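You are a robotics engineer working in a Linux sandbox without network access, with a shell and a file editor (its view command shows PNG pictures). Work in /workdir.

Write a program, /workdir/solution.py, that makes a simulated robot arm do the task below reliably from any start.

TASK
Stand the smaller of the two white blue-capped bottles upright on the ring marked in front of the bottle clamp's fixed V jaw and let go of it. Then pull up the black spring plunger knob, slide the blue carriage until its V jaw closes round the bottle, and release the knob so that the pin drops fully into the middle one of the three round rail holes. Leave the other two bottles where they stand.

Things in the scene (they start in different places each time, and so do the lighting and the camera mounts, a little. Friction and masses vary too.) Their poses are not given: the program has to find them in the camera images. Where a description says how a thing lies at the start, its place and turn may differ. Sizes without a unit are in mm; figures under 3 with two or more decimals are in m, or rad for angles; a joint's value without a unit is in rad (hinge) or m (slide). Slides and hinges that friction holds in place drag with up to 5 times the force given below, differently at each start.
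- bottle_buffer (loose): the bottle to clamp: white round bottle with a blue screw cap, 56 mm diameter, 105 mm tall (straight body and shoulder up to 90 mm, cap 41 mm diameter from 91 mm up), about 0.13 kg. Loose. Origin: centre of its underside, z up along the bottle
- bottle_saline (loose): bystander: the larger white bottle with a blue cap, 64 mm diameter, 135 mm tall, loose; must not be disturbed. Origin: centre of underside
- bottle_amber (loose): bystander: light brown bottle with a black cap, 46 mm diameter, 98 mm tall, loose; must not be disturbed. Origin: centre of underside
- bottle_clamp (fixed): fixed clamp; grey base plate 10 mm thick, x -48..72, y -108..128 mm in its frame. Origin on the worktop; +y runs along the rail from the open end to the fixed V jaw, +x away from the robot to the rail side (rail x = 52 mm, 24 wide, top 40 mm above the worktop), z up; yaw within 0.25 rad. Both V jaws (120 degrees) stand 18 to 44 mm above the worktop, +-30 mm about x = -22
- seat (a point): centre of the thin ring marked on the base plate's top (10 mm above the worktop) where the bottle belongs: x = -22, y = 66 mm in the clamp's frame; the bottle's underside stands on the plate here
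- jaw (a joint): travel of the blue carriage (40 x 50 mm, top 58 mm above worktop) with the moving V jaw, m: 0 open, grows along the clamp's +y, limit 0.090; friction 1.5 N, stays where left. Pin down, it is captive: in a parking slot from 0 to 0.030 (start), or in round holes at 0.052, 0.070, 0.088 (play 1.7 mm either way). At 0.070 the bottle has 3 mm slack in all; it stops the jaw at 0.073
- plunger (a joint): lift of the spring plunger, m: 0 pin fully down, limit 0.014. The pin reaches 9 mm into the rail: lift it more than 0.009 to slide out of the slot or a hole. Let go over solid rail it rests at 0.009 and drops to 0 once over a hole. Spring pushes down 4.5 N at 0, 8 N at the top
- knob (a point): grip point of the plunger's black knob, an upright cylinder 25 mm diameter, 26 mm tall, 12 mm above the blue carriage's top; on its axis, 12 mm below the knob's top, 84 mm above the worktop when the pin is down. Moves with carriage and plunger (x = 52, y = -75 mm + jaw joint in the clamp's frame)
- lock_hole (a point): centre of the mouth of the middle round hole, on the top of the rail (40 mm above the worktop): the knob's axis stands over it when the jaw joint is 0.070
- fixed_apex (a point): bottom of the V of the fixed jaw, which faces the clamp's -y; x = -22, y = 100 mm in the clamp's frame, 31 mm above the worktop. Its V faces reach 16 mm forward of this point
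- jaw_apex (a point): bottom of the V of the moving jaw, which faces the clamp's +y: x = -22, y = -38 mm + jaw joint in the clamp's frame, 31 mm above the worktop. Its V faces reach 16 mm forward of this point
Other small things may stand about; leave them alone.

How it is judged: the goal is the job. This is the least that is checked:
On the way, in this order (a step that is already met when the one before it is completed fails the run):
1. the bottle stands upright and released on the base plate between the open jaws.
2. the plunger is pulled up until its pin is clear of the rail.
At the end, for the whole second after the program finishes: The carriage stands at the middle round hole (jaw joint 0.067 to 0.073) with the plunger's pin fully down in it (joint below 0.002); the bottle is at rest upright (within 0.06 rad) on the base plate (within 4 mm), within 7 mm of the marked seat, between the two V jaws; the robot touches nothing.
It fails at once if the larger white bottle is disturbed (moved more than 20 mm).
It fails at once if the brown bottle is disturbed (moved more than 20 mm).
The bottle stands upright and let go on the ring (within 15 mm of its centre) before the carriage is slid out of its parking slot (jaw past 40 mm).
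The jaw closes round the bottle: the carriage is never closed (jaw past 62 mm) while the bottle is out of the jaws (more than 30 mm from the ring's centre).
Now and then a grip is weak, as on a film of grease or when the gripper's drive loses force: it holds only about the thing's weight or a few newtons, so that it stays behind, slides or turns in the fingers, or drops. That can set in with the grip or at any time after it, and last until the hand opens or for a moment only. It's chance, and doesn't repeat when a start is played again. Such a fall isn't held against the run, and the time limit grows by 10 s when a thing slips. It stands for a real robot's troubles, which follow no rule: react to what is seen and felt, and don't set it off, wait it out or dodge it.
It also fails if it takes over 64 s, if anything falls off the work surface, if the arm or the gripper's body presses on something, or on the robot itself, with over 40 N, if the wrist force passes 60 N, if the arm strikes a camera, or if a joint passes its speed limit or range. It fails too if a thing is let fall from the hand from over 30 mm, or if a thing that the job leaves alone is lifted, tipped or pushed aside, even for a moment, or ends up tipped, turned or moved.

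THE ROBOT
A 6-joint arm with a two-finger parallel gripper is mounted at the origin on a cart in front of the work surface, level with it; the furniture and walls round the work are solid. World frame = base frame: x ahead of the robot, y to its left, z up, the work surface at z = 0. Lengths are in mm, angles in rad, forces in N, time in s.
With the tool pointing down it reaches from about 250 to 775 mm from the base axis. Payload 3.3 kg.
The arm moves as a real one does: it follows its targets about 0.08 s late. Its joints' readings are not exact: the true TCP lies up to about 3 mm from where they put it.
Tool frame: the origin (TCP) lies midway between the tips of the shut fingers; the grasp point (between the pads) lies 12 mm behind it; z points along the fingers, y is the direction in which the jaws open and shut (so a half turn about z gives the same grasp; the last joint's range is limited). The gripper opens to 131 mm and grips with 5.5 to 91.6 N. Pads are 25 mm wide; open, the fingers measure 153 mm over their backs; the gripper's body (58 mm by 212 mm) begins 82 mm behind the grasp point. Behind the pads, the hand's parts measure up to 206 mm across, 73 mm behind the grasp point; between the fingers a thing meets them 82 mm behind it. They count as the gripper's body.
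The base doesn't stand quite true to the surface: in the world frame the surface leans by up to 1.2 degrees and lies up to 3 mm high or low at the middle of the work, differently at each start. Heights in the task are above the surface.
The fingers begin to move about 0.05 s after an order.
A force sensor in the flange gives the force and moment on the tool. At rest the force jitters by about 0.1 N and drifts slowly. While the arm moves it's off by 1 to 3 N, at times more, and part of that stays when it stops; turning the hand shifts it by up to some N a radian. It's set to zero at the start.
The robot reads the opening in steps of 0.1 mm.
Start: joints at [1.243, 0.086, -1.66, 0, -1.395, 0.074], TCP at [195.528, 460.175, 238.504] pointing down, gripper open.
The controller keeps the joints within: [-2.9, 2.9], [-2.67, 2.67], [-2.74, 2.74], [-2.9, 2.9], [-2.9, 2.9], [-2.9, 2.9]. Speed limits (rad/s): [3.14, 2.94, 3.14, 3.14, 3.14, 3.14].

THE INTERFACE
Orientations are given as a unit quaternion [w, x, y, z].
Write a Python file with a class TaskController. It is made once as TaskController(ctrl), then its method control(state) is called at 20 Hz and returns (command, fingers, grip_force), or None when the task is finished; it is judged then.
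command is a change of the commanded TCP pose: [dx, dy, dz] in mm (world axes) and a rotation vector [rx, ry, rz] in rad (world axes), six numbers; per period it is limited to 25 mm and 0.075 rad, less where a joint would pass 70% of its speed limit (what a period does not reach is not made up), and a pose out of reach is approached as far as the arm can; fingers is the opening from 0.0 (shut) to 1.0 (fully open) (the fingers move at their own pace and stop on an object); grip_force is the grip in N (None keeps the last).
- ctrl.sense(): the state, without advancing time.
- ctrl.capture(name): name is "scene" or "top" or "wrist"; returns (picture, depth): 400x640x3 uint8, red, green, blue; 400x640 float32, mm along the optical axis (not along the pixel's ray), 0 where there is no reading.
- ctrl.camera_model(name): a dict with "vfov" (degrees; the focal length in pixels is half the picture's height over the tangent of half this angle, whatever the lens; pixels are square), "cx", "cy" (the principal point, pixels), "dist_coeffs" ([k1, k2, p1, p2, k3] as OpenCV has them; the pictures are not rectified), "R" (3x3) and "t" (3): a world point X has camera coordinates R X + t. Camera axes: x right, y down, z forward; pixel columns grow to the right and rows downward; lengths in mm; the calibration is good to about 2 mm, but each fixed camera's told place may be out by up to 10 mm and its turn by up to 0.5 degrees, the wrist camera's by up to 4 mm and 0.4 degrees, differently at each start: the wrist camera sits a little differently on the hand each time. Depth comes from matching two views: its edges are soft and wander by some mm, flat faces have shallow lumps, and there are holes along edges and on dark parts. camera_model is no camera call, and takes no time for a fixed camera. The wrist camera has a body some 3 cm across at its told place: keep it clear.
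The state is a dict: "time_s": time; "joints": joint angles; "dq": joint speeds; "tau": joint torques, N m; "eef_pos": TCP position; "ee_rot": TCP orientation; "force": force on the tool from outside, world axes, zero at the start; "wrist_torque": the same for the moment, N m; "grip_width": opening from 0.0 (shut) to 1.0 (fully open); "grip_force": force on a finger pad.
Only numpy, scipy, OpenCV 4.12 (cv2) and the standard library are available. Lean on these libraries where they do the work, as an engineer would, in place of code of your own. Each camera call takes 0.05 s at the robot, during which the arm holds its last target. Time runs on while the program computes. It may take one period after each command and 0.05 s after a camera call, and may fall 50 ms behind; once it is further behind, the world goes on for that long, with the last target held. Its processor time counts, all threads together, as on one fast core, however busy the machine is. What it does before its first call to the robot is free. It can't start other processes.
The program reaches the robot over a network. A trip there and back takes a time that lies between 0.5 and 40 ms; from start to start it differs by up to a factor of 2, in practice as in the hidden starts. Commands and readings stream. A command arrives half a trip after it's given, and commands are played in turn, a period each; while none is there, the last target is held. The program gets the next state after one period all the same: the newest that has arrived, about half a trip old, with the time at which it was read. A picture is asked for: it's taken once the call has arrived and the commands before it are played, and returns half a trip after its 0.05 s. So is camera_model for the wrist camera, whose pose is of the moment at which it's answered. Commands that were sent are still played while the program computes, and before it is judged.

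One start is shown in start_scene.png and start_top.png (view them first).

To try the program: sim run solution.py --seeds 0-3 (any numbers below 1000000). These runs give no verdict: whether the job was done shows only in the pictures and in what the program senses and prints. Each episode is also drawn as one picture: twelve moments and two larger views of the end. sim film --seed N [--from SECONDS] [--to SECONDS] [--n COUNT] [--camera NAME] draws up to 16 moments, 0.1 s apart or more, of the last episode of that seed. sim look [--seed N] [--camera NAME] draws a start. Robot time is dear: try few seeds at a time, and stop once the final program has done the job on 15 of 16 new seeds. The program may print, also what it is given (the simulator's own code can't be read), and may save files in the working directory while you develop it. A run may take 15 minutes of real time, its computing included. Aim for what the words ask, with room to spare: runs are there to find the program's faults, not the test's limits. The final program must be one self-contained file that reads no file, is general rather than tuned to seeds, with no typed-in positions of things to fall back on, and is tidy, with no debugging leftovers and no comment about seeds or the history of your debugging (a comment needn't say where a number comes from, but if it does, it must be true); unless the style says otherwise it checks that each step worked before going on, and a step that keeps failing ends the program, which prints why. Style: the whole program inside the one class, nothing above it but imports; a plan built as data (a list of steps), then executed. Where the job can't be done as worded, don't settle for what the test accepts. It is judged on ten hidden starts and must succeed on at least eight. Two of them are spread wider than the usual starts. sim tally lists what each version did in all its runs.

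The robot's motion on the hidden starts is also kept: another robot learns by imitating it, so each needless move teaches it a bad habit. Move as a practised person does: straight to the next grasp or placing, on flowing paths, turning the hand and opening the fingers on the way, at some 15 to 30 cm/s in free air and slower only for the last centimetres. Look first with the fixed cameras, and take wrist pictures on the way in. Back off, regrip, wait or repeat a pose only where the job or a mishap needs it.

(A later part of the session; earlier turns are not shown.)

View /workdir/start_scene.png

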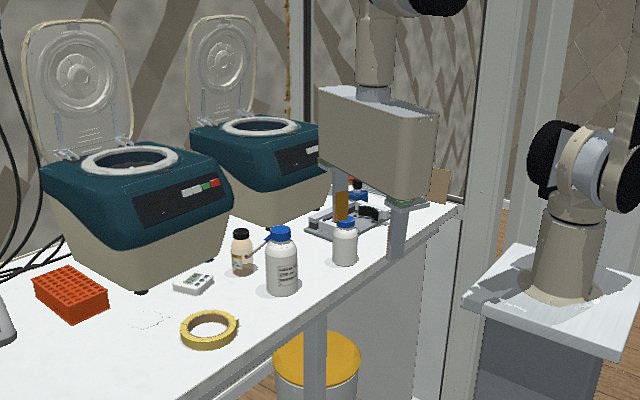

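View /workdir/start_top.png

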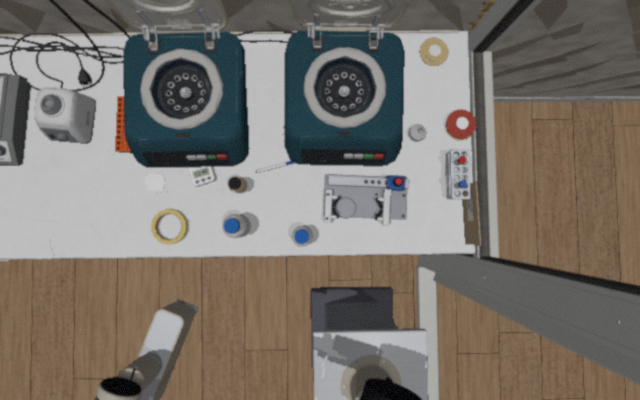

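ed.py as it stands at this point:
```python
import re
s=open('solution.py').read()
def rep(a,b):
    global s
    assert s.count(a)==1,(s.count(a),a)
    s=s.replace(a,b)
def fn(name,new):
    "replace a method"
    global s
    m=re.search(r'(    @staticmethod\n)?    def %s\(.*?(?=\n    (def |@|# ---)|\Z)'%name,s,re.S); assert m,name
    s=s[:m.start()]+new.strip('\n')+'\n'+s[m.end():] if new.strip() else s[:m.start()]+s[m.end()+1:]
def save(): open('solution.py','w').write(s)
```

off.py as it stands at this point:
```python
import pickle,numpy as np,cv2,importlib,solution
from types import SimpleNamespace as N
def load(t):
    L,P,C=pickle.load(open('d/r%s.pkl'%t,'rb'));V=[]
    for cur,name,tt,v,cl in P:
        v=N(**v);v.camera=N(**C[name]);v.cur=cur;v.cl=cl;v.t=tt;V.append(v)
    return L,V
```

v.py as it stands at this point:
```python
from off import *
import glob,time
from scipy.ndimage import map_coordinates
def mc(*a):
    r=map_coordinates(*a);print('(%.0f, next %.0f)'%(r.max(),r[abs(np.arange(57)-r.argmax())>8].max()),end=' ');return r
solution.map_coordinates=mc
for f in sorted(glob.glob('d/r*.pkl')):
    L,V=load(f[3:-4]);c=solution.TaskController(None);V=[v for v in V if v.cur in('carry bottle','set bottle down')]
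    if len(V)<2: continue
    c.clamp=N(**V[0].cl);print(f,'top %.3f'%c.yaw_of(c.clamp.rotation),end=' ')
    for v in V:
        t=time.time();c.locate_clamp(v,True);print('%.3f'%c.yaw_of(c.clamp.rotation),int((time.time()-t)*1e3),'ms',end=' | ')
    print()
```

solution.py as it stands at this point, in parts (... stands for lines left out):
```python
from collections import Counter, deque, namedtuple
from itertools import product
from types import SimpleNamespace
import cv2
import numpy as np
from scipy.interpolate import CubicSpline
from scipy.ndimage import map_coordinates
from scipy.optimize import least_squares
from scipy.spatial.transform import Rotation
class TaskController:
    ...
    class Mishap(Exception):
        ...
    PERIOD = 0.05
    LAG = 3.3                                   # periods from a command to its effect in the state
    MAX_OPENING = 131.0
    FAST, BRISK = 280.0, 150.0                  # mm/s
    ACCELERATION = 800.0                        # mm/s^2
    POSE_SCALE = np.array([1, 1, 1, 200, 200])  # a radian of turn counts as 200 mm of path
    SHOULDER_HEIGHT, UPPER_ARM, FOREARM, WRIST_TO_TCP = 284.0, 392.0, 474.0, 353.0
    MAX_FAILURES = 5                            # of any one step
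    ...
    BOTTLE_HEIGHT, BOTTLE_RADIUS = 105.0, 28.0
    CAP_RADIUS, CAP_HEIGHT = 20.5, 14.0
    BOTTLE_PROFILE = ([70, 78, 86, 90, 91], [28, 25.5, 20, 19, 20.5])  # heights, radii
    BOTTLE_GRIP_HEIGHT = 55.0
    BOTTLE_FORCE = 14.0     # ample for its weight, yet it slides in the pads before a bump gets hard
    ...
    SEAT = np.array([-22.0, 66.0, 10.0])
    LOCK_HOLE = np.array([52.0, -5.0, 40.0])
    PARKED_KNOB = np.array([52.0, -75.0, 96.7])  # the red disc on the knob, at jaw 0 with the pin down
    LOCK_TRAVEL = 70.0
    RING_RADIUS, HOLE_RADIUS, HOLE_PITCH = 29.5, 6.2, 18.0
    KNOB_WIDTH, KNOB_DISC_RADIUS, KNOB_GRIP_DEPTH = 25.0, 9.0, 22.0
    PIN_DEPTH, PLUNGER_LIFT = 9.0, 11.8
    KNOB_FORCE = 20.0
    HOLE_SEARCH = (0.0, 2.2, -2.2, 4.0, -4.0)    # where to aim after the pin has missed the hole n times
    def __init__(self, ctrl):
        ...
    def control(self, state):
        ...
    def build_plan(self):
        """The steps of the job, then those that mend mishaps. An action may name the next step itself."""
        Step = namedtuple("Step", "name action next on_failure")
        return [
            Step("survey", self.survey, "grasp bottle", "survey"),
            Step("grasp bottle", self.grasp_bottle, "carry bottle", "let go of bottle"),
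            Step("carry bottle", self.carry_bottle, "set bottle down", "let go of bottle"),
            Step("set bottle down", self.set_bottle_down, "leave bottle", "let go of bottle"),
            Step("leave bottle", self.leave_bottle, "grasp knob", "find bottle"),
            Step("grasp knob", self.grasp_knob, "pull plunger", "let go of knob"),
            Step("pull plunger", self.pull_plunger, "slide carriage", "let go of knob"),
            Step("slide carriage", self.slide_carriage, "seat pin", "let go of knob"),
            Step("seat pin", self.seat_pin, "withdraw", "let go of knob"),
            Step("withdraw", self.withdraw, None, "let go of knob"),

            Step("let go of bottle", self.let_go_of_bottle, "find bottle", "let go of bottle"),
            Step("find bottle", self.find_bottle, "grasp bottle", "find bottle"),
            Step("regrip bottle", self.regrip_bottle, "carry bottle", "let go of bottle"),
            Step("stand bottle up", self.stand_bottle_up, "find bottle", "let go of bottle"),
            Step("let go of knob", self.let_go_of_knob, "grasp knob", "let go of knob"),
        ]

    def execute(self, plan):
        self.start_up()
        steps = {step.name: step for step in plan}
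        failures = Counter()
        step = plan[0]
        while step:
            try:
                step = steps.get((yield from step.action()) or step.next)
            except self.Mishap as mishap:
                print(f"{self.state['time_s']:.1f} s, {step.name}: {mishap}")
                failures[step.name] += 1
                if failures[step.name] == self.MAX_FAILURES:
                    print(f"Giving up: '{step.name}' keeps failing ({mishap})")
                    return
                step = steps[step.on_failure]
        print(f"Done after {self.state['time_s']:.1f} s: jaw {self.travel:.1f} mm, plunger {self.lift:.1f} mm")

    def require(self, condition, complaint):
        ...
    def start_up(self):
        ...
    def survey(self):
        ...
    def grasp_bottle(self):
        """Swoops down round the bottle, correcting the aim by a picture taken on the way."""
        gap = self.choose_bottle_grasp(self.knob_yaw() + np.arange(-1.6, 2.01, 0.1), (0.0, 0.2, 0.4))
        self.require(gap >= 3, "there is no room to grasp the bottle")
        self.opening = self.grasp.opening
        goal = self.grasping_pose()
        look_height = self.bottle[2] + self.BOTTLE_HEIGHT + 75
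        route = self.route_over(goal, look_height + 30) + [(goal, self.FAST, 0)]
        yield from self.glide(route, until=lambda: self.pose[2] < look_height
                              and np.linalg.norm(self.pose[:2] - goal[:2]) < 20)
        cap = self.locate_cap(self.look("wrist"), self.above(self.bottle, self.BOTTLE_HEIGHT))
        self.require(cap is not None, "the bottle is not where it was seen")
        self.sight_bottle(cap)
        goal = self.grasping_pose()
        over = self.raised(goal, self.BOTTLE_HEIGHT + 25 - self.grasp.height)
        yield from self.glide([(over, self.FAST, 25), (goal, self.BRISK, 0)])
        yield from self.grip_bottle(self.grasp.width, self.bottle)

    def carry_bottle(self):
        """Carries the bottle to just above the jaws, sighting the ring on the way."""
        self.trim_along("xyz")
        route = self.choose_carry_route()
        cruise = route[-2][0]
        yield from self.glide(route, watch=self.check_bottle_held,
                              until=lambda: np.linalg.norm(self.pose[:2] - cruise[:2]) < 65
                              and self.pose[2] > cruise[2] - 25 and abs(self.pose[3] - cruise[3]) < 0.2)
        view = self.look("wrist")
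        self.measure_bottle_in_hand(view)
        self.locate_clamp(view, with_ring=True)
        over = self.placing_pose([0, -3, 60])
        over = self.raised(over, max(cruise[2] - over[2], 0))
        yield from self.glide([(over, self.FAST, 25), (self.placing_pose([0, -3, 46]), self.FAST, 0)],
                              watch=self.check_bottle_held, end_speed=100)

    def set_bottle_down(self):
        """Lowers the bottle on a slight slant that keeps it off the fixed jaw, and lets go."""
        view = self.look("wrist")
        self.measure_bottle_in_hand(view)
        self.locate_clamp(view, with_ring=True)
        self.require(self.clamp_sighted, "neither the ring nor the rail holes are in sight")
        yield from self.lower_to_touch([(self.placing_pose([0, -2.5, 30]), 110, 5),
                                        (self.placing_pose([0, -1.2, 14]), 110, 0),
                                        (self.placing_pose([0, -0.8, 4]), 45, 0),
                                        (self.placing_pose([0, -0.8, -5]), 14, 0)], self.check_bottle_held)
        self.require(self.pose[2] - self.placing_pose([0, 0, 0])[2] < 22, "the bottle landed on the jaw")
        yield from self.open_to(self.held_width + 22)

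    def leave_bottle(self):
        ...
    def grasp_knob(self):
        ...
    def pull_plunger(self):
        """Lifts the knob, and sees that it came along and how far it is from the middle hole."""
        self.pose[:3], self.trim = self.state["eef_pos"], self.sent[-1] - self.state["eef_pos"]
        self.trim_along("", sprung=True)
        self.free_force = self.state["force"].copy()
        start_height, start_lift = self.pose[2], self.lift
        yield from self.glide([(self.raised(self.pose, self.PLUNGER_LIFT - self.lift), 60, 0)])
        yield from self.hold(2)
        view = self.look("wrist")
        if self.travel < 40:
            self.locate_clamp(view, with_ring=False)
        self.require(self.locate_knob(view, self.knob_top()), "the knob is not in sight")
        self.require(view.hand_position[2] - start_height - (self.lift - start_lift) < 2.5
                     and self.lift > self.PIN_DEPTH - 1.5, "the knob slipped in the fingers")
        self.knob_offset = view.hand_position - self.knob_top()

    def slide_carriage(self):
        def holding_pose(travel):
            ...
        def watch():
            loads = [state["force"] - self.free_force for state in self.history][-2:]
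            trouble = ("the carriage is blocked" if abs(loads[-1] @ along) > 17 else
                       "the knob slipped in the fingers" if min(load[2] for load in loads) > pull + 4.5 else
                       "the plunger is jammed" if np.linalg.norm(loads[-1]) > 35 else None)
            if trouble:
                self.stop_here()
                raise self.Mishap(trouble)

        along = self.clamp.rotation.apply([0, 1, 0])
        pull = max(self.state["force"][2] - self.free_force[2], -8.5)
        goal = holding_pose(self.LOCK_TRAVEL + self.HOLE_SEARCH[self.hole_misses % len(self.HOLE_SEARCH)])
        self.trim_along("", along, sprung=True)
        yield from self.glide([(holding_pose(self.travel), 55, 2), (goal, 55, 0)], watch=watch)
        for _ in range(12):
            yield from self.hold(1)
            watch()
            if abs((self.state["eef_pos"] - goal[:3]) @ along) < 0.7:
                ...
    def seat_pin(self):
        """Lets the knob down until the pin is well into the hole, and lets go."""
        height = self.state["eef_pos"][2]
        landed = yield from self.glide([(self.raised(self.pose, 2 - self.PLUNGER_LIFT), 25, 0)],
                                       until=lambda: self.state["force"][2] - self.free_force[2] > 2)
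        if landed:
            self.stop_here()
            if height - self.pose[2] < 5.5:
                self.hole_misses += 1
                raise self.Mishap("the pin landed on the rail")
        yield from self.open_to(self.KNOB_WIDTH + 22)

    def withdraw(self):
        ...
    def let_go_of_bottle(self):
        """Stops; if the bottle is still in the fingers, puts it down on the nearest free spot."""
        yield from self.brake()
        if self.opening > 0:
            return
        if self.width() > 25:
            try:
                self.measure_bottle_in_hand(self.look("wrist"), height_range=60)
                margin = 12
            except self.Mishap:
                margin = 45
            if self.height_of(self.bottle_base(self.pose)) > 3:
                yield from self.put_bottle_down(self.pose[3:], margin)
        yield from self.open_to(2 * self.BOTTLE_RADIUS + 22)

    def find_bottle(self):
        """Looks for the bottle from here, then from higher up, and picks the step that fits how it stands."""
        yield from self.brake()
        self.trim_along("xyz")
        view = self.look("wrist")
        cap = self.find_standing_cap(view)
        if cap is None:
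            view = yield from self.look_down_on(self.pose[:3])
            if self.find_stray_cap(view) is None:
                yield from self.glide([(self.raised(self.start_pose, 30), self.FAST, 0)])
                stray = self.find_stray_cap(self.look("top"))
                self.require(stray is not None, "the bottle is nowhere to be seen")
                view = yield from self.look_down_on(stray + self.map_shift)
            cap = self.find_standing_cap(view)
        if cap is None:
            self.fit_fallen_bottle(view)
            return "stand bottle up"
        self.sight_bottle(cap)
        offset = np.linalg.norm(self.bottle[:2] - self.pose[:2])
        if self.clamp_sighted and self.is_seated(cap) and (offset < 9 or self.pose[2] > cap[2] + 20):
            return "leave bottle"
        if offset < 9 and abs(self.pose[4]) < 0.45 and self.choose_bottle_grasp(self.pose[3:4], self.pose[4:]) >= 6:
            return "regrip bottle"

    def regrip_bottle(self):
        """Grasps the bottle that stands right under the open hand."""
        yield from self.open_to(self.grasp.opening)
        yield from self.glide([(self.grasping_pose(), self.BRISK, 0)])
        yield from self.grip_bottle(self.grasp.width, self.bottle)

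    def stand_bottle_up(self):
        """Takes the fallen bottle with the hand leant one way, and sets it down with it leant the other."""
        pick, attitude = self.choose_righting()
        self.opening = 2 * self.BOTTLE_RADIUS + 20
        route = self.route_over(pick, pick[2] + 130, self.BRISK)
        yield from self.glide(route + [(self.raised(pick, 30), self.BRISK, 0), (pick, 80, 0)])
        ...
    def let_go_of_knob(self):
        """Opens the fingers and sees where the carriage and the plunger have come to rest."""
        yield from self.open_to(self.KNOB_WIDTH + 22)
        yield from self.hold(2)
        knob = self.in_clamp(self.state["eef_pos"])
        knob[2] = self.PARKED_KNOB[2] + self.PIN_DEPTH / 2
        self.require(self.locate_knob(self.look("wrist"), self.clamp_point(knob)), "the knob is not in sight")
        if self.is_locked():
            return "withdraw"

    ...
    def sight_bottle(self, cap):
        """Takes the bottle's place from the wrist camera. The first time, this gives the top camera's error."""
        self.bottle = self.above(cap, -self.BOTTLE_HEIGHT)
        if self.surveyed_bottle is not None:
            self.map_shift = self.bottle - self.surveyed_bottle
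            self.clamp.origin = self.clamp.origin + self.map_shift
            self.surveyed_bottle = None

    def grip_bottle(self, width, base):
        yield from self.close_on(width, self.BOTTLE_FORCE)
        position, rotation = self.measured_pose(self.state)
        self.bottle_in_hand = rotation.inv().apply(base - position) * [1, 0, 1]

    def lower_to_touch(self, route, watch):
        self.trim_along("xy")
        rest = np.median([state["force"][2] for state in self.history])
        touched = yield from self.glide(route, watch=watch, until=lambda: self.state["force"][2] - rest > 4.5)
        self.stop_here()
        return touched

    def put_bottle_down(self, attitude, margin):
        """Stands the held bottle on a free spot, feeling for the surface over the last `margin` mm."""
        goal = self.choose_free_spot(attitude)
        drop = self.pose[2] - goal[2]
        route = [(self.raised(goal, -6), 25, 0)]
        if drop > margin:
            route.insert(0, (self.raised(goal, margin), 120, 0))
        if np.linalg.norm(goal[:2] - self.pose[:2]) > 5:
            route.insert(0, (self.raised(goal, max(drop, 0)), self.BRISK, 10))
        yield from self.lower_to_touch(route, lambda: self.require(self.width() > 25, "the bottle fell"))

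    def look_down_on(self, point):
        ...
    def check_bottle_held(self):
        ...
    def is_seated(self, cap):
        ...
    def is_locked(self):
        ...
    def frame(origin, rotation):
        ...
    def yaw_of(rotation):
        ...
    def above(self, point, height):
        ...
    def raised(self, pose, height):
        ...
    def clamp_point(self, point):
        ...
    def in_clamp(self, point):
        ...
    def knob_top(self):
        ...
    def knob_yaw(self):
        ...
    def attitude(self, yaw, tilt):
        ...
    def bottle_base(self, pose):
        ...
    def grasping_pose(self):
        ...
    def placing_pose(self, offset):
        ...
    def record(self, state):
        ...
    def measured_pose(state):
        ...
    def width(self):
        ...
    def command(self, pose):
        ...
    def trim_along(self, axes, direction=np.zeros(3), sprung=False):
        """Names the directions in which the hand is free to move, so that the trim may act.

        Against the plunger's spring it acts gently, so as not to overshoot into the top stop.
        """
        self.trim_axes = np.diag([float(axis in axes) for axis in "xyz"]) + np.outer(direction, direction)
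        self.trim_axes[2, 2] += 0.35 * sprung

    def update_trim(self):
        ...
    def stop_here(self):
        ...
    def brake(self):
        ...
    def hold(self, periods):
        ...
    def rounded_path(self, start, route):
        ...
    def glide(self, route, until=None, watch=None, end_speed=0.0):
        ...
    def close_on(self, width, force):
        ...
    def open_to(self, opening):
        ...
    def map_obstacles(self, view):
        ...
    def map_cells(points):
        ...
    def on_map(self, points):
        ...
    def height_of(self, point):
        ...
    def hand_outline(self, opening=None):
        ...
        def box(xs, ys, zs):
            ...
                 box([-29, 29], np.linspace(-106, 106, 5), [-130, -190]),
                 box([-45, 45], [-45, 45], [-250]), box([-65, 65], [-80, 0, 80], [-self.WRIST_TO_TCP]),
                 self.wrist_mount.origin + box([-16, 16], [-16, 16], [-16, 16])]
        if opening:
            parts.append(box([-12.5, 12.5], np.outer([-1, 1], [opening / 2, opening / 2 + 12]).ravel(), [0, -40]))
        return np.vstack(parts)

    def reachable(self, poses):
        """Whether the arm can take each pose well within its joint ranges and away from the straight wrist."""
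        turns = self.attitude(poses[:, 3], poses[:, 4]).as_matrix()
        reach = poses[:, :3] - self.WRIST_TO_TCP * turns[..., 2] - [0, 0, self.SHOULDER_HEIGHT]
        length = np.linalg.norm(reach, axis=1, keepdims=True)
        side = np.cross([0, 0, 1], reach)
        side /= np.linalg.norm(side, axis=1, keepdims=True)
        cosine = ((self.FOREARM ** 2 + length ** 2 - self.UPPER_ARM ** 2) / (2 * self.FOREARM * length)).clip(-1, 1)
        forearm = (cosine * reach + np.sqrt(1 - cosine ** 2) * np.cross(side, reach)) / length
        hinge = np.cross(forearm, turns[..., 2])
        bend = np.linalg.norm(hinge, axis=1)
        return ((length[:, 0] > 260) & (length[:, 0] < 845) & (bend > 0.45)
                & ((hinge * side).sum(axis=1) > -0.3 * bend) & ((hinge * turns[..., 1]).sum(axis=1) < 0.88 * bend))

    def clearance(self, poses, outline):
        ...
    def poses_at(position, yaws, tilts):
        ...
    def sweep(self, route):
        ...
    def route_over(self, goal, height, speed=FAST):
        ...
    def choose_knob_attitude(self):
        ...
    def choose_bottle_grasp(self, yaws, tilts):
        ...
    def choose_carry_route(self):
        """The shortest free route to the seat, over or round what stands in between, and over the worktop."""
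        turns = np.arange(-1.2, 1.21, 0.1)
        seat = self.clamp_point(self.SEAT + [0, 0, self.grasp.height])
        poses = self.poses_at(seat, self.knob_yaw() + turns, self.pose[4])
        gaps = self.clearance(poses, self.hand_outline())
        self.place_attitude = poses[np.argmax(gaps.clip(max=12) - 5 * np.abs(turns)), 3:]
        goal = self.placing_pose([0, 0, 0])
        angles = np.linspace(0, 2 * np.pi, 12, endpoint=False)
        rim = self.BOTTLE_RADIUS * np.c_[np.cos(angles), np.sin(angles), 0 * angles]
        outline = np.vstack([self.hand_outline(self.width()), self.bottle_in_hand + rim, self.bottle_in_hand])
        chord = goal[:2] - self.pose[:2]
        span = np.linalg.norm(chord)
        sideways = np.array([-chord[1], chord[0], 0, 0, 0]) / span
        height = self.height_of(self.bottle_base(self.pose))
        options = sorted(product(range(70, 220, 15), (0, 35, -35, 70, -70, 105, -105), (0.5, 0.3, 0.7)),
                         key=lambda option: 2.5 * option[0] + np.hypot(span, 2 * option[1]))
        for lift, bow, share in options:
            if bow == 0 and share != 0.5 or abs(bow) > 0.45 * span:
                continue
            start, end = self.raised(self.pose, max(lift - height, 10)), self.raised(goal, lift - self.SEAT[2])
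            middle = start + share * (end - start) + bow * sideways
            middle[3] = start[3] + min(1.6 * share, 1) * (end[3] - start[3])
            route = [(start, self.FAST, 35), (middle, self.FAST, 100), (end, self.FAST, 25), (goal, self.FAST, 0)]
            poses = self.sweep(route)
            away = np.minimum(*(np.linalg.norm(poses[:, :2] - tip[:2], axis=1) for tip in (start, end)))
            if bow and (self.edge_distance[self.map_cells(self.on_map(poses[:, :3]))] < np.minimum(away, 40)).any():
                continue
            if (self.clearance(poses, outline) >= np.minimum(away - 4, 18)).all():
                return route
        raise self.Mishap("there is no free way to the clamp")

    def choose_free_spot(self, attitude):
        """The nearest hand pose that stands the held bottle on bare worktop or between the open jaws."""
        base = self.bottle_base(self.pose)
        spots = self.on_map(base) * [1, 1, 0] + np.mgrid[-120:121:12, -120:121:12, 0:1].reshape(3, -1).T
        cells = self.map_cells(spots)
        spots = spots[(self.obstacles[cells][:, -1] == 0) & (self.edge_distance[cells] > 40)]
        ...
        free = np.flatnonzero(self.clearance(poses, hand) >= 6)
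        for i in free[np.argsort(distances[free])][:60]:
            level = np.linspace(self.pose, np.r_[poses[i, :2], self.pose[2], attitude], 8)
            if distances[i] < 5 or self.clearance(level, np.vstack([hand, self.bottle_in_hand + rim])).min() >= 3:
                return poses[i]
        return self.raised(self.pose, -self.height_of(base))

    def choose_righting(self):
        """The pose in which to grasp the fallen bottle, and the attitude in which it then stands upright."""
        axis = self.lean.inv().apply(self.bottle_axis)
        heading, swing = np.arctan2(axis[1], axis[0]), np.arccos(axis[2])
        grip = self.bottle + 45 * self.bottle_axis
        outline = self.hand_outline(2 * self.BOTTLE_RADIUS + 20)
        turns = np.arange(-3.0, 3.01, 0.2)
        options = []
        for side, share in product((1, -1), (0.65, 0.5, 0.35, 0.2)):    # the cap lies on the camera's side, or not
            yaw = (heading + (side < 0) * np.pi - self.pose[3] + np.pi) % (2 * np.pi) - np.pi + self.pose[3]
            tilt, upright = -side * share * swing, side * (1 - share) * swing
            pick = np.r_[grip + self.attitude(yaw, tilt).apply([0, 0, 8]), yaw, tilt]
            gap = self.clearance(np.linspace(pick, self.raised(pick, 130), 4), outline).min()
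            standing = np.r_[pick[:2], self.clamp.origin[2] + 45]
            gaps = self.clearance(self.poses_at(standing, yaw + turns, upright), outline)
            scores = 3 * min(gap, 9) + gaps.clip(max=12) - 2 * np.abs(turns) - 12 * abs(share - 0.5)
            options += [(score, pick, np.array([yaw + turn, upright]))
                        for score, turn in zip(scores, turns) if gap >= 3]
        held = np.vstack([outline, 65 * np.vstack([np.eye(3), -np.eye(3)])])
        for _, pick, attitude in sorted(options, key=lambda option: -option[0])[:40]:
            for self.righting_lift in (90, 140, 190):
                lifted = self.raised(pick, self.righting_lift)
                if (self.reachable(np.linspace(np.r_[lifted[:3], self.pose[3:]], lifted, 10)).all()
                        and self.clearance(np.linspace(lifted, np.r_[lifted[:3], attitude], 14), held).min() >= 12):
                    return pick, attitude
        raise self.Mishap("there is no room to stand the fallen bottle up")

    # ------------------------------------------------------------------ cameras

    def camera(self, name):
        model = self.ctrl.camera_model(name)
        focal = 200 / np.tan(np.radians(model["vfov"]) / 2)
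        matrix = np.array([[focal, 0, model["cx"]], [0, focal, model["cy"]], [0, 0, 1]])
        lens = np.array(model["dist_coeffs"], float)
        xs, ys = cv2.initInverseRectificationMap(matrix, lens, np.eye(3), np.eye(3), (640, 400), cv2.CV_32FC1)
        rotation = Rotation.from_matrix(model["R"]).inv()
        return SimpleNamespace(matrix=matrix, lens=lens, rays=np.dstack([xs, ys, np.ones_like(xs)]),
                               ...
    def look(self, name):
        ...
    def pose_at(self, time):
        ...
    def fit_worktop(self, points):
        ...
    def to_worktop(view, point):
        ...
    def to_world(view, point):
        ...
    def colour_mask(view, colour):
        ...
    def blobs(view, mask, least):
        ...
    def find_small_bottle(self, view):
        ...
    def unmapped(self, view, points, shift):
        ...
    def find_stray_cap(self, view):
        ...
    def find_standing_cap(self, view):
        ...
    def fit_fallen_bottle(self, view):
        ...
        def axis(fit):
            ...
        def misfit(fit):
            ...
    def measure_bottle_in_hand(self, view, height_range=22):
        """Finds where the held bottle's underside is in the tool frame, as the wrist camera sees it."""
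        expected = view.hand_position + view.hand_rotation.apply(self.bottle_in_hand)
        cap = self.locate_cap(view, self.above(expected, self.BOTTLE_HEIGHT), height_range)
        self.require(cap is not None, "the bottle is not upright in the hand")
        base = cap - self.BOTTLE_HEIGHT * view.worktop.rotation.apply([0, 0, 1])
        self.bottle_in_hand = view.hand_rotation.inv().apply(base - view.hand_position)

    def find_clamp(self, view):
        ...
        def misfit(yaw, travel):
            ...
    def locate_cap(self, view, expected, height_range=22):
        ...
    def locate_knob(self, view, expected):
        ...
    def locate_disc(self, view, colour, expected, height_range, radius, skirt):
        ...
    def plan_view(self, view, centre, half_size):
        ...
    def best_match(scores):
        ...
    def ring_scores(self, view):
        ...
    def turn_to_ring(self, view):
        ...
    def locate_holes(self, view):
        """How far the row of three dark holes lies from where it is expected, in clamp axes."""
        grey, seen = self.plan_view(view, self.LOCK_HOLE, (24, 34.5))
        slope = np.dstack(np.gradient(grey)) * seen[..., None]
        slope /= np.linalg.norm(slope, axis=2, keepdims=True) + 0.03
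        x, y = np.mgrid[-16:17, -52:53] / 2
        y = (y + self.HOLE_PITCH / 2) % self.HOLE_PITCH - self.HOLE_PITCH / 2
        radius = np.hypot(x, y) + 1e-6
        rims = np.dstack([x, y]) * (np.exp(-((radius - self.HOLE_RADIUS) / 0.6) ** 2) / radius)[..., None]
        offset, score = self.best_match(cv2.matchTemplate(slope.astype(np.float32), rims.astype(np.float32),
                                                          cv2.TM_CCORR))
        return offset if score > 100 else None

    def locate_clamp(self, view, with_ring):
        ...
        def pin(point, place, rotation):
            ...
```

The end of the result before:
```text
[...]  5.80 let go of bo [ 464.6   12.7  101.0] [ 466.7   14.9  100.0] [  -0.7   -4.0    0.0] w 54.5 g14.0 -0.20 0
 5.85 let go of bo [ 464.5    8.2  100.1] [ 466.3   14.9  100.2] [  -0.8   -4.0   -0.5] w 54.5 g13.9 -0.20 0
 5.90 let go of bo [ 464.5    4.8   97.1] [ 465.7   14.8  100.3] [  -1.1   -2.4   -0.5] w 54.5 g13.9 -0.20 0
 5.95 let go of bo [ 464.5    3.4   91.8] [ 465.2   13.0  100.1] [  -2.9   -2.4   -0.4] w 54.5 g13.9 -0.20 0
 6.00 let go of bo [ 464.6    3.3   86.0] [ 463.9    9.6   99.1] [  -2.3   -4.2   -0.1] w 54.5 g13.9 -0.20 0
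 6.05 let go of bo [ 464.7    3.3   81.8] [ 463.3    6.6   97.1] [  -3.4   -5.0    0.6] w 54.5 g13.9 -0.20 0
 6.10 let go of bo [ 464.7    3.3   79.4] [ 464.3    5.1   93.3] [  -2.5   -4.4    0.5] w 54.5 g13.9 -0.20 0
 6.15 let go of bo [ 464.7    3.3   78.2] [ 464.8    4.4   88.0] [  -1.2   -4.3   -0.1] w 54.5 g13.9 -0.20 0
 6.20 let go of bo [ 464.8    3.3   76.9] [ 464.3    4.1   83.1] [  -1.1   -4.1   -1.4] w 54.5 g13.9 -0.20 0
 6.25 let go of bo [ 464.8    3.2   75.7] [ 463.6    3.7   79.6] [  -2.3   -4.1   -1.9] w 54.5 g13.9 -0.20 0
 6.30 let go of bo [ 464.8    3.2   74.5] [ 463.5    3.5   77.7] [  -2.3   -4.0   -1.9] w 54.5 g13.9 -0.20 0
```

```bash
cd /workdir; cat > e4.py <<'E'
from ed import *
rep("""        offset, score = self.best_match(cv2.matchTemplate(slope.astype(np.float32), rims.astype(np.float32),
                                                          cv2.TM_CCORR))
        return offset if score > 100 else None
""","""        across, along = (cv2.matchTemplate(np.float32(slope[..., i]), np.float32(rims[..., i]), cv2.TM_CCORR)
                         for i in (0, 1))
        offset, score = self.best_match(np.sqrt(across.clip(0) * along.clip(0)))    # a straight edge has only one
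        return offset if score > 75 and (np.abs(offset[:2]) < (15, 8)).all() else None
""")
rep("""        yield from self.lower_to_touch([(self.placing_pose([0, -2.5, 30]), 110, 5),
                                        (self.placing_pose([0, -1.2, 14]), 110, 0),
                                        (self.placing_pose([0, -0.8, 4]), 45, 0),
                                        (self.placing_pose([0, -0.8, -5]), 14, 0)], self.check_bottle_held)
""","""        route = [(self.placing_pose([0, y, z]), speed, 3)
                 for y, z, speed in ((-3, 32, 110), (-1.2, 14, 110), (-0.8, 4, 45), (-0.8, -5, 14))]
        over = self.placing_pose([0, -3, 42])
        if np.linalg.norm(over[:2] - self.pose[:2]) > 5 or over[2] > self.pose[2] + 3:
            route.insert(0, (over, 60, 2))
        yield from self.lower_to_touch(route, self.check_bottle_held)
""")
rep("""        yield from self.hold(2)
        view = self.look("wrist")
        if self.travel < 40:""","""        for _ in range(15):
            yield from self.hold(1)
            if self.state["eef_pos"][2] - start_height + start_lift > self.PIN_DEPTH + 0.8:
                break
        view = self.look("wrist")
        if self.travel < 40:""")
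rep("self.lift > self.PIN_DEPTH - 1.5","self.lift > self.PIN_DEPTH - 0.5")
rep("self.trim_axes[2, 2] += 0.35 * sprung","self.trim_axes[2, 2] += 0.45 * sprung")
rep("@ along) < 0.7:","@ along) < 1.0:")
rep("""        height = self.state["eef_pos"][2]
        landed""","""        self.trim_along("", sprung=True)
        height = self.state["eef_pos"][2]
        landed""")
rep("""            try:
                self.measure_bottle_in_hand(self.look("wrist"), height_range=60)
                margin = 12
            except self.Mishap:
                margin = 45
            if self.height_of(self.bottle_base(self.pose)) > 3:
                yield from self.put_bottle_down(self.pose[3:], margin)
""","""            seen = self.measure_bottle_in_hand(self.look("wrist"), height_range=60)
            if (seen or self.state["grip_force"] > 0) and self.height_of(self.bottle_base(self.pose)) > 3:
                yield from self.put_bottle_down(self.pose[3:], 12 if seen else 45)
""")
rep("""        self.require(cap is not None, "the bottle is not upright in the hand")
        base = cap - self.BOTTLE_HEIGHT * view.worktop.rotation.apply([0, 0, 1])
        self.bottle_in_hand = view.hand_rotation.inv().apply(base - view.hand_position)
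""","""        if cap is not None:
            base = cap - self.BOTTLE_HEIGHT * view.worktop.rotation.apply([0, 0, 1])
            self.bottle_in_hand = view.hand_rotation.inv().apply(base - view.hand_position)
        return cap is not None
""")
rep("as the wrist camera sees it.\"\"\"","as the wrist camera sees it. True if seen.\"\"\"")
rep("""        self.measure_bottle_in_hand(view)
        self.locate_clamp(view, with_ring=True)
        self.require(self.clamp""","""        self.require(self.measure_bottle_in_hand(view), "the bottle is not upright in the hand")
        self.locate_clamp(view, with_ring=True)
        self.require(self.clamp""")
save()
E
python3 e4.py; cat > v.py <<'E'
from off import *
import glob
C=solution.TaskController
bm=C.best_match
for f in sorted(glob.glob('d/r*.pkl')):
    L,V=load(f[3:-4]);c=C(None);out=[]
    def b(sc):
        r=bm(sc);out.append('%s:%d'%(v.cur[:4],r[1]));return r
    c.best_match=b
    for v in V:
        if v.cur in('carry bottle','set bottle down','leave bottle','pull plunger','withdraw'):
            c.clamp=N(**v.cl)
            if f=='d/r484_344.pkl' and v.cur[:3]=='set': continue
            c.locate_clamp(v,False)
    print(f,*out)
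E
python3 v.py
```

```text
d/r418_346.pkl carr:202 set :210 leav:210 pull:158 with:40
d/r435_314.pkl carr:209 set :210 leav:211 pull:190 with:53
d/r445_406.pkl
d/r446_405.pkl carr:185 set :193 pull:172 with:49
d/r454_381.pkl carr:195 set :191 pull:158 with:40
d/r456_292.pkl carr:180 set :187 leav:187 pull:149 with:33
d/r458_381.pkl carr:191 set :175 leav:172 pull:150 with:43
d/r464_368.pkl carr:197 set :206 pull:137 with:52
d/r474_258.pkl carr:163 set :199 leav:199 pull:204 with:57
d/r483_344.pkl carr:181 set :194 leav:193 pull:199 with:51
d/r484_344.pkl carr:30
d/r494_332.pkl carr:200 set :205 leav:205 pull:169 with:47
d/r496_366.pkl carr:186 set :203 pull:211 with:53
d/r496_367.pkl carr:185 pull:212 with:49
d/r498_334.pkl carr:167 set :172 pull:161 with:45
d/r501_384.pkl carr:203 set :211 pull:193 with:50
d/r512_316.pkl carr:169 set :182 leav:182 pull:147 with:49
d/r517_399.pkl carr:203 set :208 leav:208 pull:191 pull:188 with:51
d/r521_312.pkl carr:177 set :184 pull:112 with:33
d/r525_282.pkl carr:0 set :206 pull:162 with:40
d/r525_365.pkl carr:154 set :201 leav:204 pull:168 with:46
d/r547_232.pkl carr:201 set :203 leav:202 pull:190 with:39
d/r582_187.pkl carr:184 set :194 leav:196 pull:167 with:37
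d/r583_187.pkl carr:185 set :193 leav:197 pull:163 with:41
```

```bash
cd /workdir; sed -i 's/score > 75 and/score > 85 and/' solution.py; cat > top.py <<'E'

_D=TaskController
class TaskController(_D):
    def carry_bottle(s):
        if hasattr(s,'done'): return (yield from super().carry_bottle())
        s.done=1
        free=3*cv2.distanceTransform((s.obstacles[...,0]<20).astype(np.uint8),cv2.DIST_L2,3)
        G=np.mgrid[470:500:6,-50:460:6,0:1].reshape(3,-1).T.astype(float)
        p=G[np.argmax(free[s.map_cells(G)])]; p=s.worktop.rotation.apply(p)+s.worktop.origin+s.map_shift
        d=np.array([np.cos(YAW),np.sin(YAW),0])*np.sign(TILT)
        p=p+d*20
        yield from s.glide([(s.raised(s.pose,160),280,20),(np.r_[p+[0,0,215],YAW,TILT],200,20),(np.r_[p+[0,0,66],YAW,TILT],200,0)])
        yield from s.hold(5)
        s.opening=80
        yield from s.hold(10)
        yield from s.glide([(s.raised(s.pose,80),280,20),(np.r_[p+[0,0,150],YAW,0],200,0)])
        s.opening=0
        yield from s.hold(10)
        raise s.Mishap('STAGED')
    def choose_righting(s):
        r=super().choose_righting();print('  fallen',s.bottle.round(),s.bottle_axis.round(2),'pick',r[0].round(2),r[1].round(2),s.righting_lift);return r
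E
cat > gt.sh <<'E'
{ cat solution.py wrap.py top.py; echo "YAW=$2;TILT=$3"; } > dev.py
sim run dev.py --seeds $1 | grep -v -e "drawn" -e "printed:" -e " run$" -e "clamp " -e "  knob " | sed "s/peaks (.*limit)://"
E
sh gt.sh 24 0.0 0.75; sh gt.sh 25 1.4 -0.75; cp pics/$(ls -t pics | grep _24.png | head -1) d/F.png;  cp pics/$(ls -t pics | grep _25.png | head -1) d/G.png
```

View /workdir/d/F.png

View /workdir/d/G.png

```text
seed 24: stopped at 5.73 s: the arm or the gripper's body pressed on something with over 40 N (gripper body/arm wrist3 on bottle_saline_c1) (5.73 s, 0.25 s of it while the program computed)
   {'wrist_N': 48.4, 'joint_speed': 0.6}
      tag 510_243
      grasp gap 24 h 55 [0. 0.] knob 0.00 0.00 yaw 0.004 [498. -84.  84.]
seed 25: ran (24.52 s, 0.39 s of it while the program computed)
   {'wrist_N': 3.53, 'joint_speed': 0.31}
      tag 477_405
      grasp gap 15 h 55 [0.94 0.  ] knob 0.00 0.08 yaw -0.060 [ 544. -133.   87.]
    8.6 s, carry bottle: STAGED
    10.6 s, stand bottle up: there is no room to stand the fallen bottle up
    15.8 s, stand bottle up: there is no room to stand the fallen bottle up
    16.9 s, stand bottle up: there is no room to stand the fallen bottle up
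    18.0 s, stand bottle up: there is no room to stand the fallen bottle up
    23.1 s, stand bottle up: there is no room to stand the fallen bottle up
    Giving up: 'stand bottle up' keeps failing (there is no room to stand the fallen bottle up)
      F {} cpu [33, 37, 217]
```

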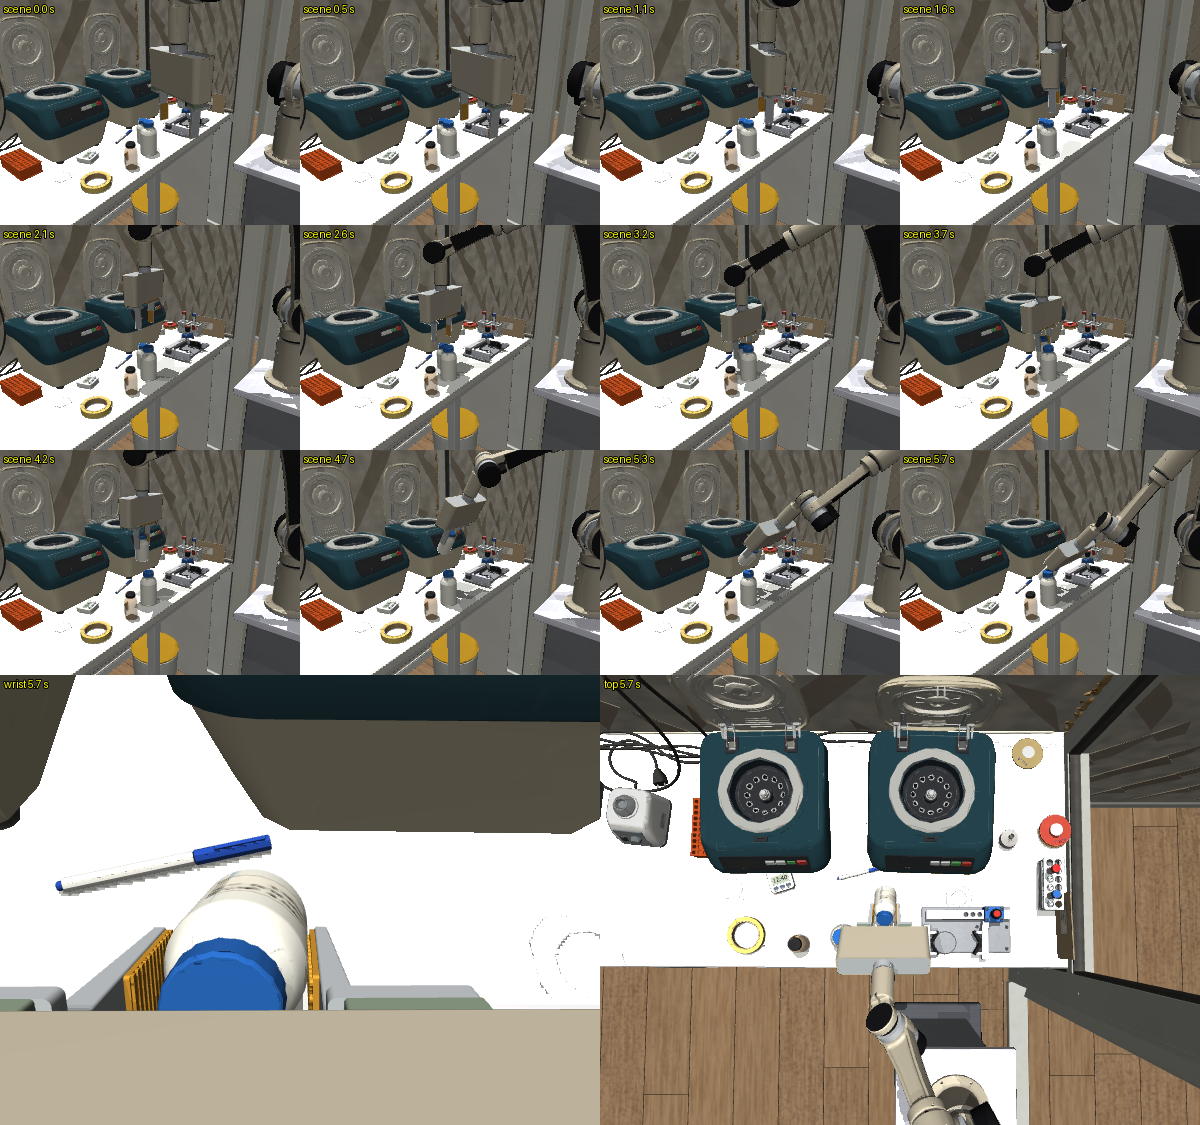

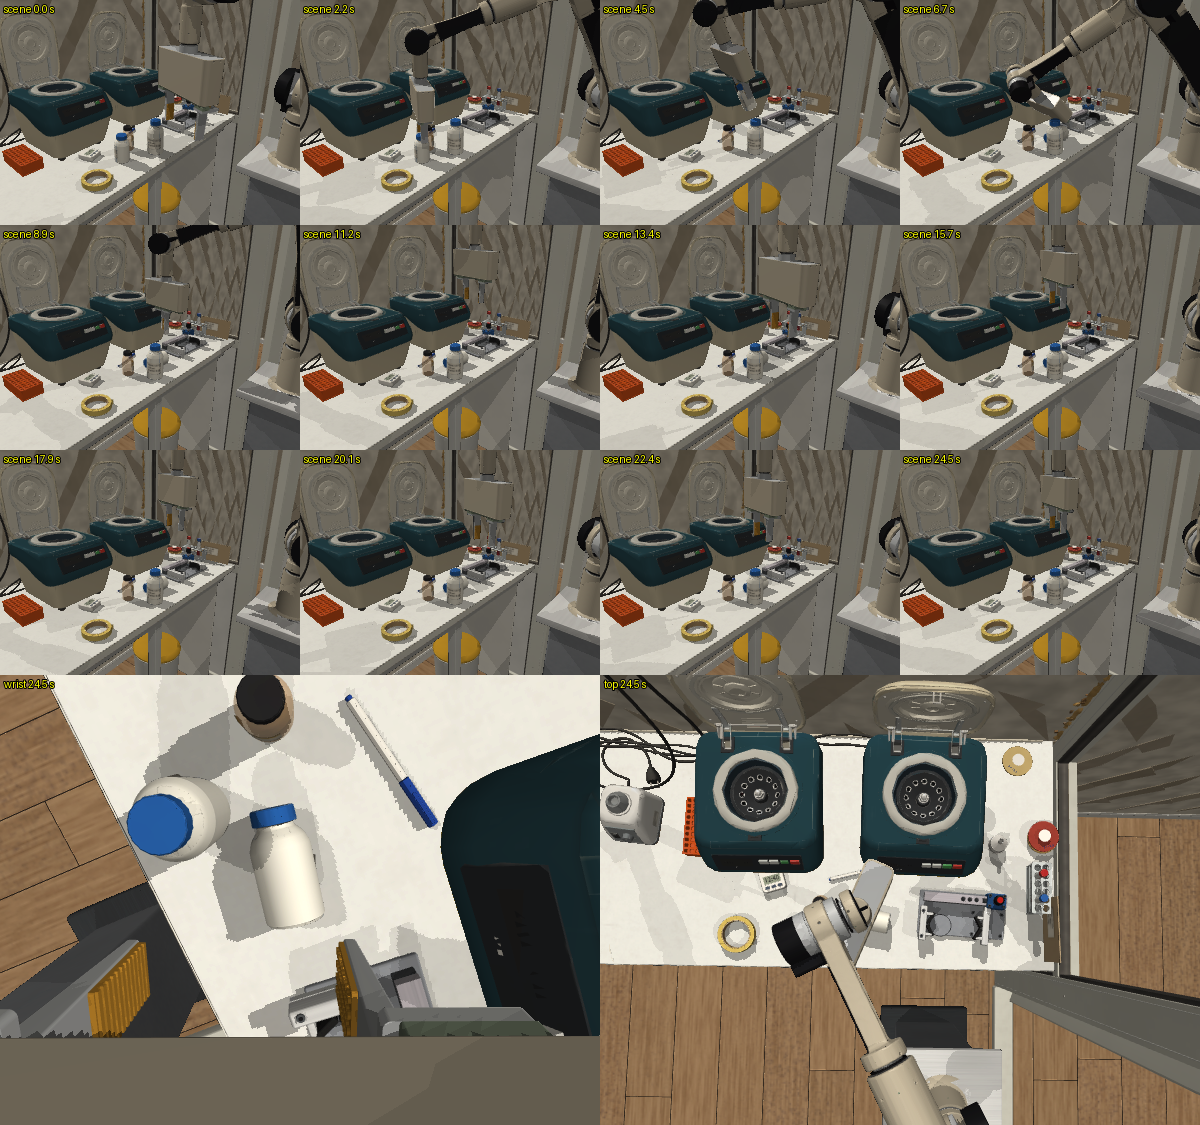

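```bash
cd /workdir; cat > e5.py <<'E'
from ed import *
fn('choose_righting','''
    def choose_righting(self):
        """Chooses the pose in which to grasp the fallen bottle, and the attitude in which it then stands upright."""
        axis = self.lean.inv().apply(self.bottle_axis)
        heading, swing = np.arctan2(axis[1], axis[0]), np.arccos(axis[2])
        outline = self.hand_outline(2 * self.BOTTLE_RADIUS + 16)
        turns = np.arange(-3.0, 3.01, 0.2)
        options = []
        for side, share, along in product((1, -1), (0.65, 0.5, 0.35, 0.25, 0.15), (45, 60, 30)):
            # side: whether the cap lies on the camera's side; share: the part of the swing taken up before grasping
            yaw = (heading + (side < 0) * np.pi - self.pose[3] + np.pi) % (2 * np.pi) - np.pi + self.pose[3]
            tilt, upright = -side * share * swing, side * (1 - share) * swing
            pick = np.r_[self.bottle + along * self.bottle_axis + self.attitude(yaw, tilt).apply([0, 0, 5]), yaw, tilt]
            gap = self.clearance(np.array([pick, self.raised(pick, 130)]), outline).min()
            if gap < 3:
                continue
            standing = np.r_[pick[:2], self.clamp.origin[2] + along]
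            gaps = self.clearance(self.poses_at(standing, yaw + turns, upright), outline)
            scores = 3 * min(gap, 9) + 2 * gaps.clip(max=9) - 2 * np.abs(turns) - 12 * abs(share - 0.5)
            options += [(score, pick, np.array([yaw + turn, upright]))
                        for score, turn in zip(scores[gaps >= 6], turns[gaps >= 6])]
        held = np.vstack([outline, 75 * np.vstack([np.eye(3), -np.eye(3)])])
        for _, pick, attitude in sorted(options, key=lambda option: -option[0])[:40]:
            for lift in (100, 150, 200):
                lifted = self.raised(pick, lift)
                turned = np.r_[lifted[:3], attitude]
                if (self.reachable(np.linspace(np.r_[lifted[:3], self.pose[3:]], lifted, 10)).all()
                        and self.clearance(np.linspace(lifted, turned, 14), held).min() >= 9):
                    self.righting = (pick, lifted, turned)
                    return
        raise self.Mishap("there is no room to stand the fallen bottle up")
''')
fn('stand_bottle_up','''
    def plan_righting(self):
        self.choose_righting()
        yield from self.hold(1)

    def stand_bottle_up(self):
        """Takes the fallen bottle with the hand leant one way, and sets it down with it leant the other."""
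        pick, lifted, turned = self.righting
        self.opening = 2 * self.BOTTLE_RADIUS + 16
        route = self.route_over(pick, pick[2] + 130, self.BRISK)
        yield from self.glide(route + [(self.raised(pick, 50), self.BRISK, 0), (pick, 60, 0)])
        yield from self.grip_bottle(2 * self.BOTTLE_RADIUS)
        self.trim_along("xyz")
        yield from self.glide([(lifted, self.BRISK, 10), (turned, self.BRISK, 0)], watch=self.check_bottle_held)
        yield from self.put_bottle_down(12)
        yield from self.open_to(2 * self.BOTTLE_RADIUS + 16)
        yield from self.glide([(self.raised(self.pose, 120), self.BRISK, 0)])
''')
rep('return "stand bottle up"','return "plan righting"')
rep("""            Step("stand bottle up",""","""            Step("plan righting", self.plan_righting, "stand bottle up", None),
            Step("stand bottle up",""")
rep("""                if failures[step.name] == self.MAX_FAILURES:
                    print(f"Giving up: '{step.name}' keeps failing ({mishap})")""","""                if failures[step.name] == self.MAX_FAILURES or not step.on_failure:
                    print(f"Giving up: '{step.name}' failed {failures[step.name]} time(s): {mishap}")""")
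import ed
ed.s=ed.s.replace("self.grip_bottle(self.grasp.width, self.bottle)","self.grip_bottle(self.grasp.width)")
rep("def grip_bottle(self, width, base)","def grip_bottle(self, width)")
rep("apply(base - position) * [1, 0, 1]","apply(self.bottle - position) * [1, 0, 1]")
rep("put_bottle_down(self.pose[3:], 12 if","put_bottle_down(12 if")
rep("def put_bottle_down(self, attitude, margin)","def put_bottle_down(self, margin)")
rep("self.choose_free_spot(attitude)","self.choose_free_spot()")
fn('choose_free_spot','''
    def choose_free_spot(self):
        """The nearest hand pose that stands the held bottle on bare worktop or between the open jaws."""
        base = self.bottle_base(self.pose)
        spots = self.on_map(base) * [1, 1, 0] + np.mgrid[-120:121:12, -120:121:12, 0:1].reshape(3, -1).T
        cells = self.map_cells(spots)
        spots = spots[(self.obstacles[cells][:, -1] == 0) & (self.edge_distance[cells] > 40)]
        spots = np.vstack([self.worktop.rotation.apply(spots) + self.worktop.origin + self.map_shift,
                           self.clamp_point(self.SEAT + [0, -15, 0])])
        poses = self.pose + np.c_[spots - base, np.zeros((len(spots), 2))]
        distances = np.linalg.norm(spots[:, :2] - base[:2], axis=1)
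        free = np.flatnonzero(self.clearance(poses, self.hand_outline(2 * self.BOTTLE_RADIUS + 22)) >= 6)
        for i in free[np.argsort(distances[free])][:60]:
            level = np.linspace(self.pose, np.r_[poses[i, :2], self.pose[2:]], 8)
            if distances[i] < 20 or self.clearance(level, self.laden_outline()).min() >= 3:
                return poses[i]
        return self.raised(self.pose, -self.height_of(base))
''')
rep("""        angles = np.linspace(0, 2 * np.pi, 12, endpoint=False)
        rim = self.BOTTLE_RADIUS * np.c_[np.cos(angles), np.sin(angles), 0 * angles]
        outline = np.vstack([self.hand_outline(self.width()), self.bottle_in_hand + rim, self.bottle_in_hand])
""","""        outline = self.laden_outline()
""")
rep("    def reachable(self",'''    def laden_outline(self):
        """The hand's outline together with the underside of the bottle that it holds upright."""
        angles = np.linspace(0, 2 * np.pi, 12, endpoint=False)
        rim = self.BOTTLE_RADIUS * np.c_[np.cos(angles), np.sin(angles), 0 * angles]
        rim = self.attitude(*self.pose[3:]).inv().apply(rim)
        return np.vstack([self.hand_outline(self.width()), self.bottle_in_hand + rim, self.bottle_in_hand])

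    def reachable(self''')
save()
E
python3 e5.py; cat > fake.py <<'E'
import pickle,numpy as np,solution,cv2,time
class Ctrl:
    def __init__(s,o): s.o=o
    def capture(s,n): return s.o[n][0]
    def camera_model(s,n): return s.o[n][1]
    def sense(s): return s.o['st']
def mk(k):
    o=pickle.load(open(f'd/p{k}.pkl','rb'));c=solution.TaskController(Ctrl(o));c.control(o['st']);return c
E
cat > v.py <<'E'
from fake import *
r=np.random.default_rng(0);ok=n=0;T=0
for k in range(8):
    c=mk(k);b=c.bottle.copy();seat=c.clamp_point(c.SEAT);c.pose=np.r_[b[:2],260,0,0]
    for i in range(60):
        p=b+(seat-b)*r.uniform(0,.8)+r.normal(0,25,3);h=r.uniform(0,6.28);a=np.array([np.cos(h),np.sin(h),0])
        p[2]+=28-c.height_of(p)
        S=c.on_map(p+np.linspace(-30,35,5)[:,None]*a)
        if c.obstacles[c.map_cells(S)][:,10].max()>12 or c.edge_distance[c.map_cells(S)].min()<20: continue
        c.bottle=p-50*a;c.bottle_axis=a;n+=1;t=time.time()
        try: c.choose_righting();ok+=1
        except c.Mishap: pass
        T=max(T,time.time()-t)
print(ok,n,T)
E
python3 v.py
python3 - <<'E'
s=open('/workdir/top.py').read()
s=s.replace("r=super().choose_righting();print('  fallen',s.bottle.round(),s.bottle_axis.round(2),'pick',r[0].round(2),r[1].round(2),s.righting_lift);return r","print('  fallen',s.bottle.round(),s.bottle_axis.round(2));super().choose_righting();print(np.round(s.righting,2).tolist())")
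s=s.replace("p=G[np.argmax(free[s.map_cells(G)])]","W=s.worktop.rotation.apply(G)+s.worktop.origin+s.map_shift;d=np.array([np.cos(YAW),np.sin(YAW),0])*np.sign(TILT);g=s.clearance(np.c_[W+d*20+[0,0,66],np.tile([YAW,TILT],(len(W),1))],s.hand_outline(80));p=G[np.argmax(free[s.map_cells(G)]*(g>12))];assert g.max()>12")
open('/workdir/top.py','w').write(s)
E
sh gt.sh 5 0.0 0.65; sh gt.sh 6 1.3 -0.65
```

```text
24 66 0.028670072555541992
seed 5: ran (11.17 s, 0.24 s of it while the program computed)
   {'wrist_N': 3.16, 'joint_speed': 0.68}
      tag 501_384
      grasp gap 21 h 55 [-0.11  0.  ] knob 0.00 0.00 yaw -0.108 [ 492. -141.   87.]
    7.9 s, carry bottle: STAGED
      fallen [514. 381.  31.] [-0.99 -0.16 -0.01]
    9.8 s, plan righting: there is no room to stand the fallen bottle up
    Giving up: 'plan righting' failed 1 time(s): there is no room to stand the fallen bottle up
      F {} cpu [16, 28, 196]
seed 6: ran (12.32 s, 0.17 s of it while the program computed)
   {'wrist_N': 16.32, 'joint_speed': 0.31}
      tag 498_334
      grasp gap 21 h 55 [-0.04  0.  ] knob 0.00 0.00 yaw -0.036 [ 492. -105.  106.]
    9.1 s, carry bottle: STAGED
      fallen [454. 118.  35.] [ 0.3   0.95 -0.03]
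    11.0 s, plan righting: there is no room to stand the fallen bottle up
    Giving up: 'plan righting' failed 1 time(s): there is no room to stand the fallen bottle up
      F {'carry bottle': 20} cpu [18, 29, 207]
```

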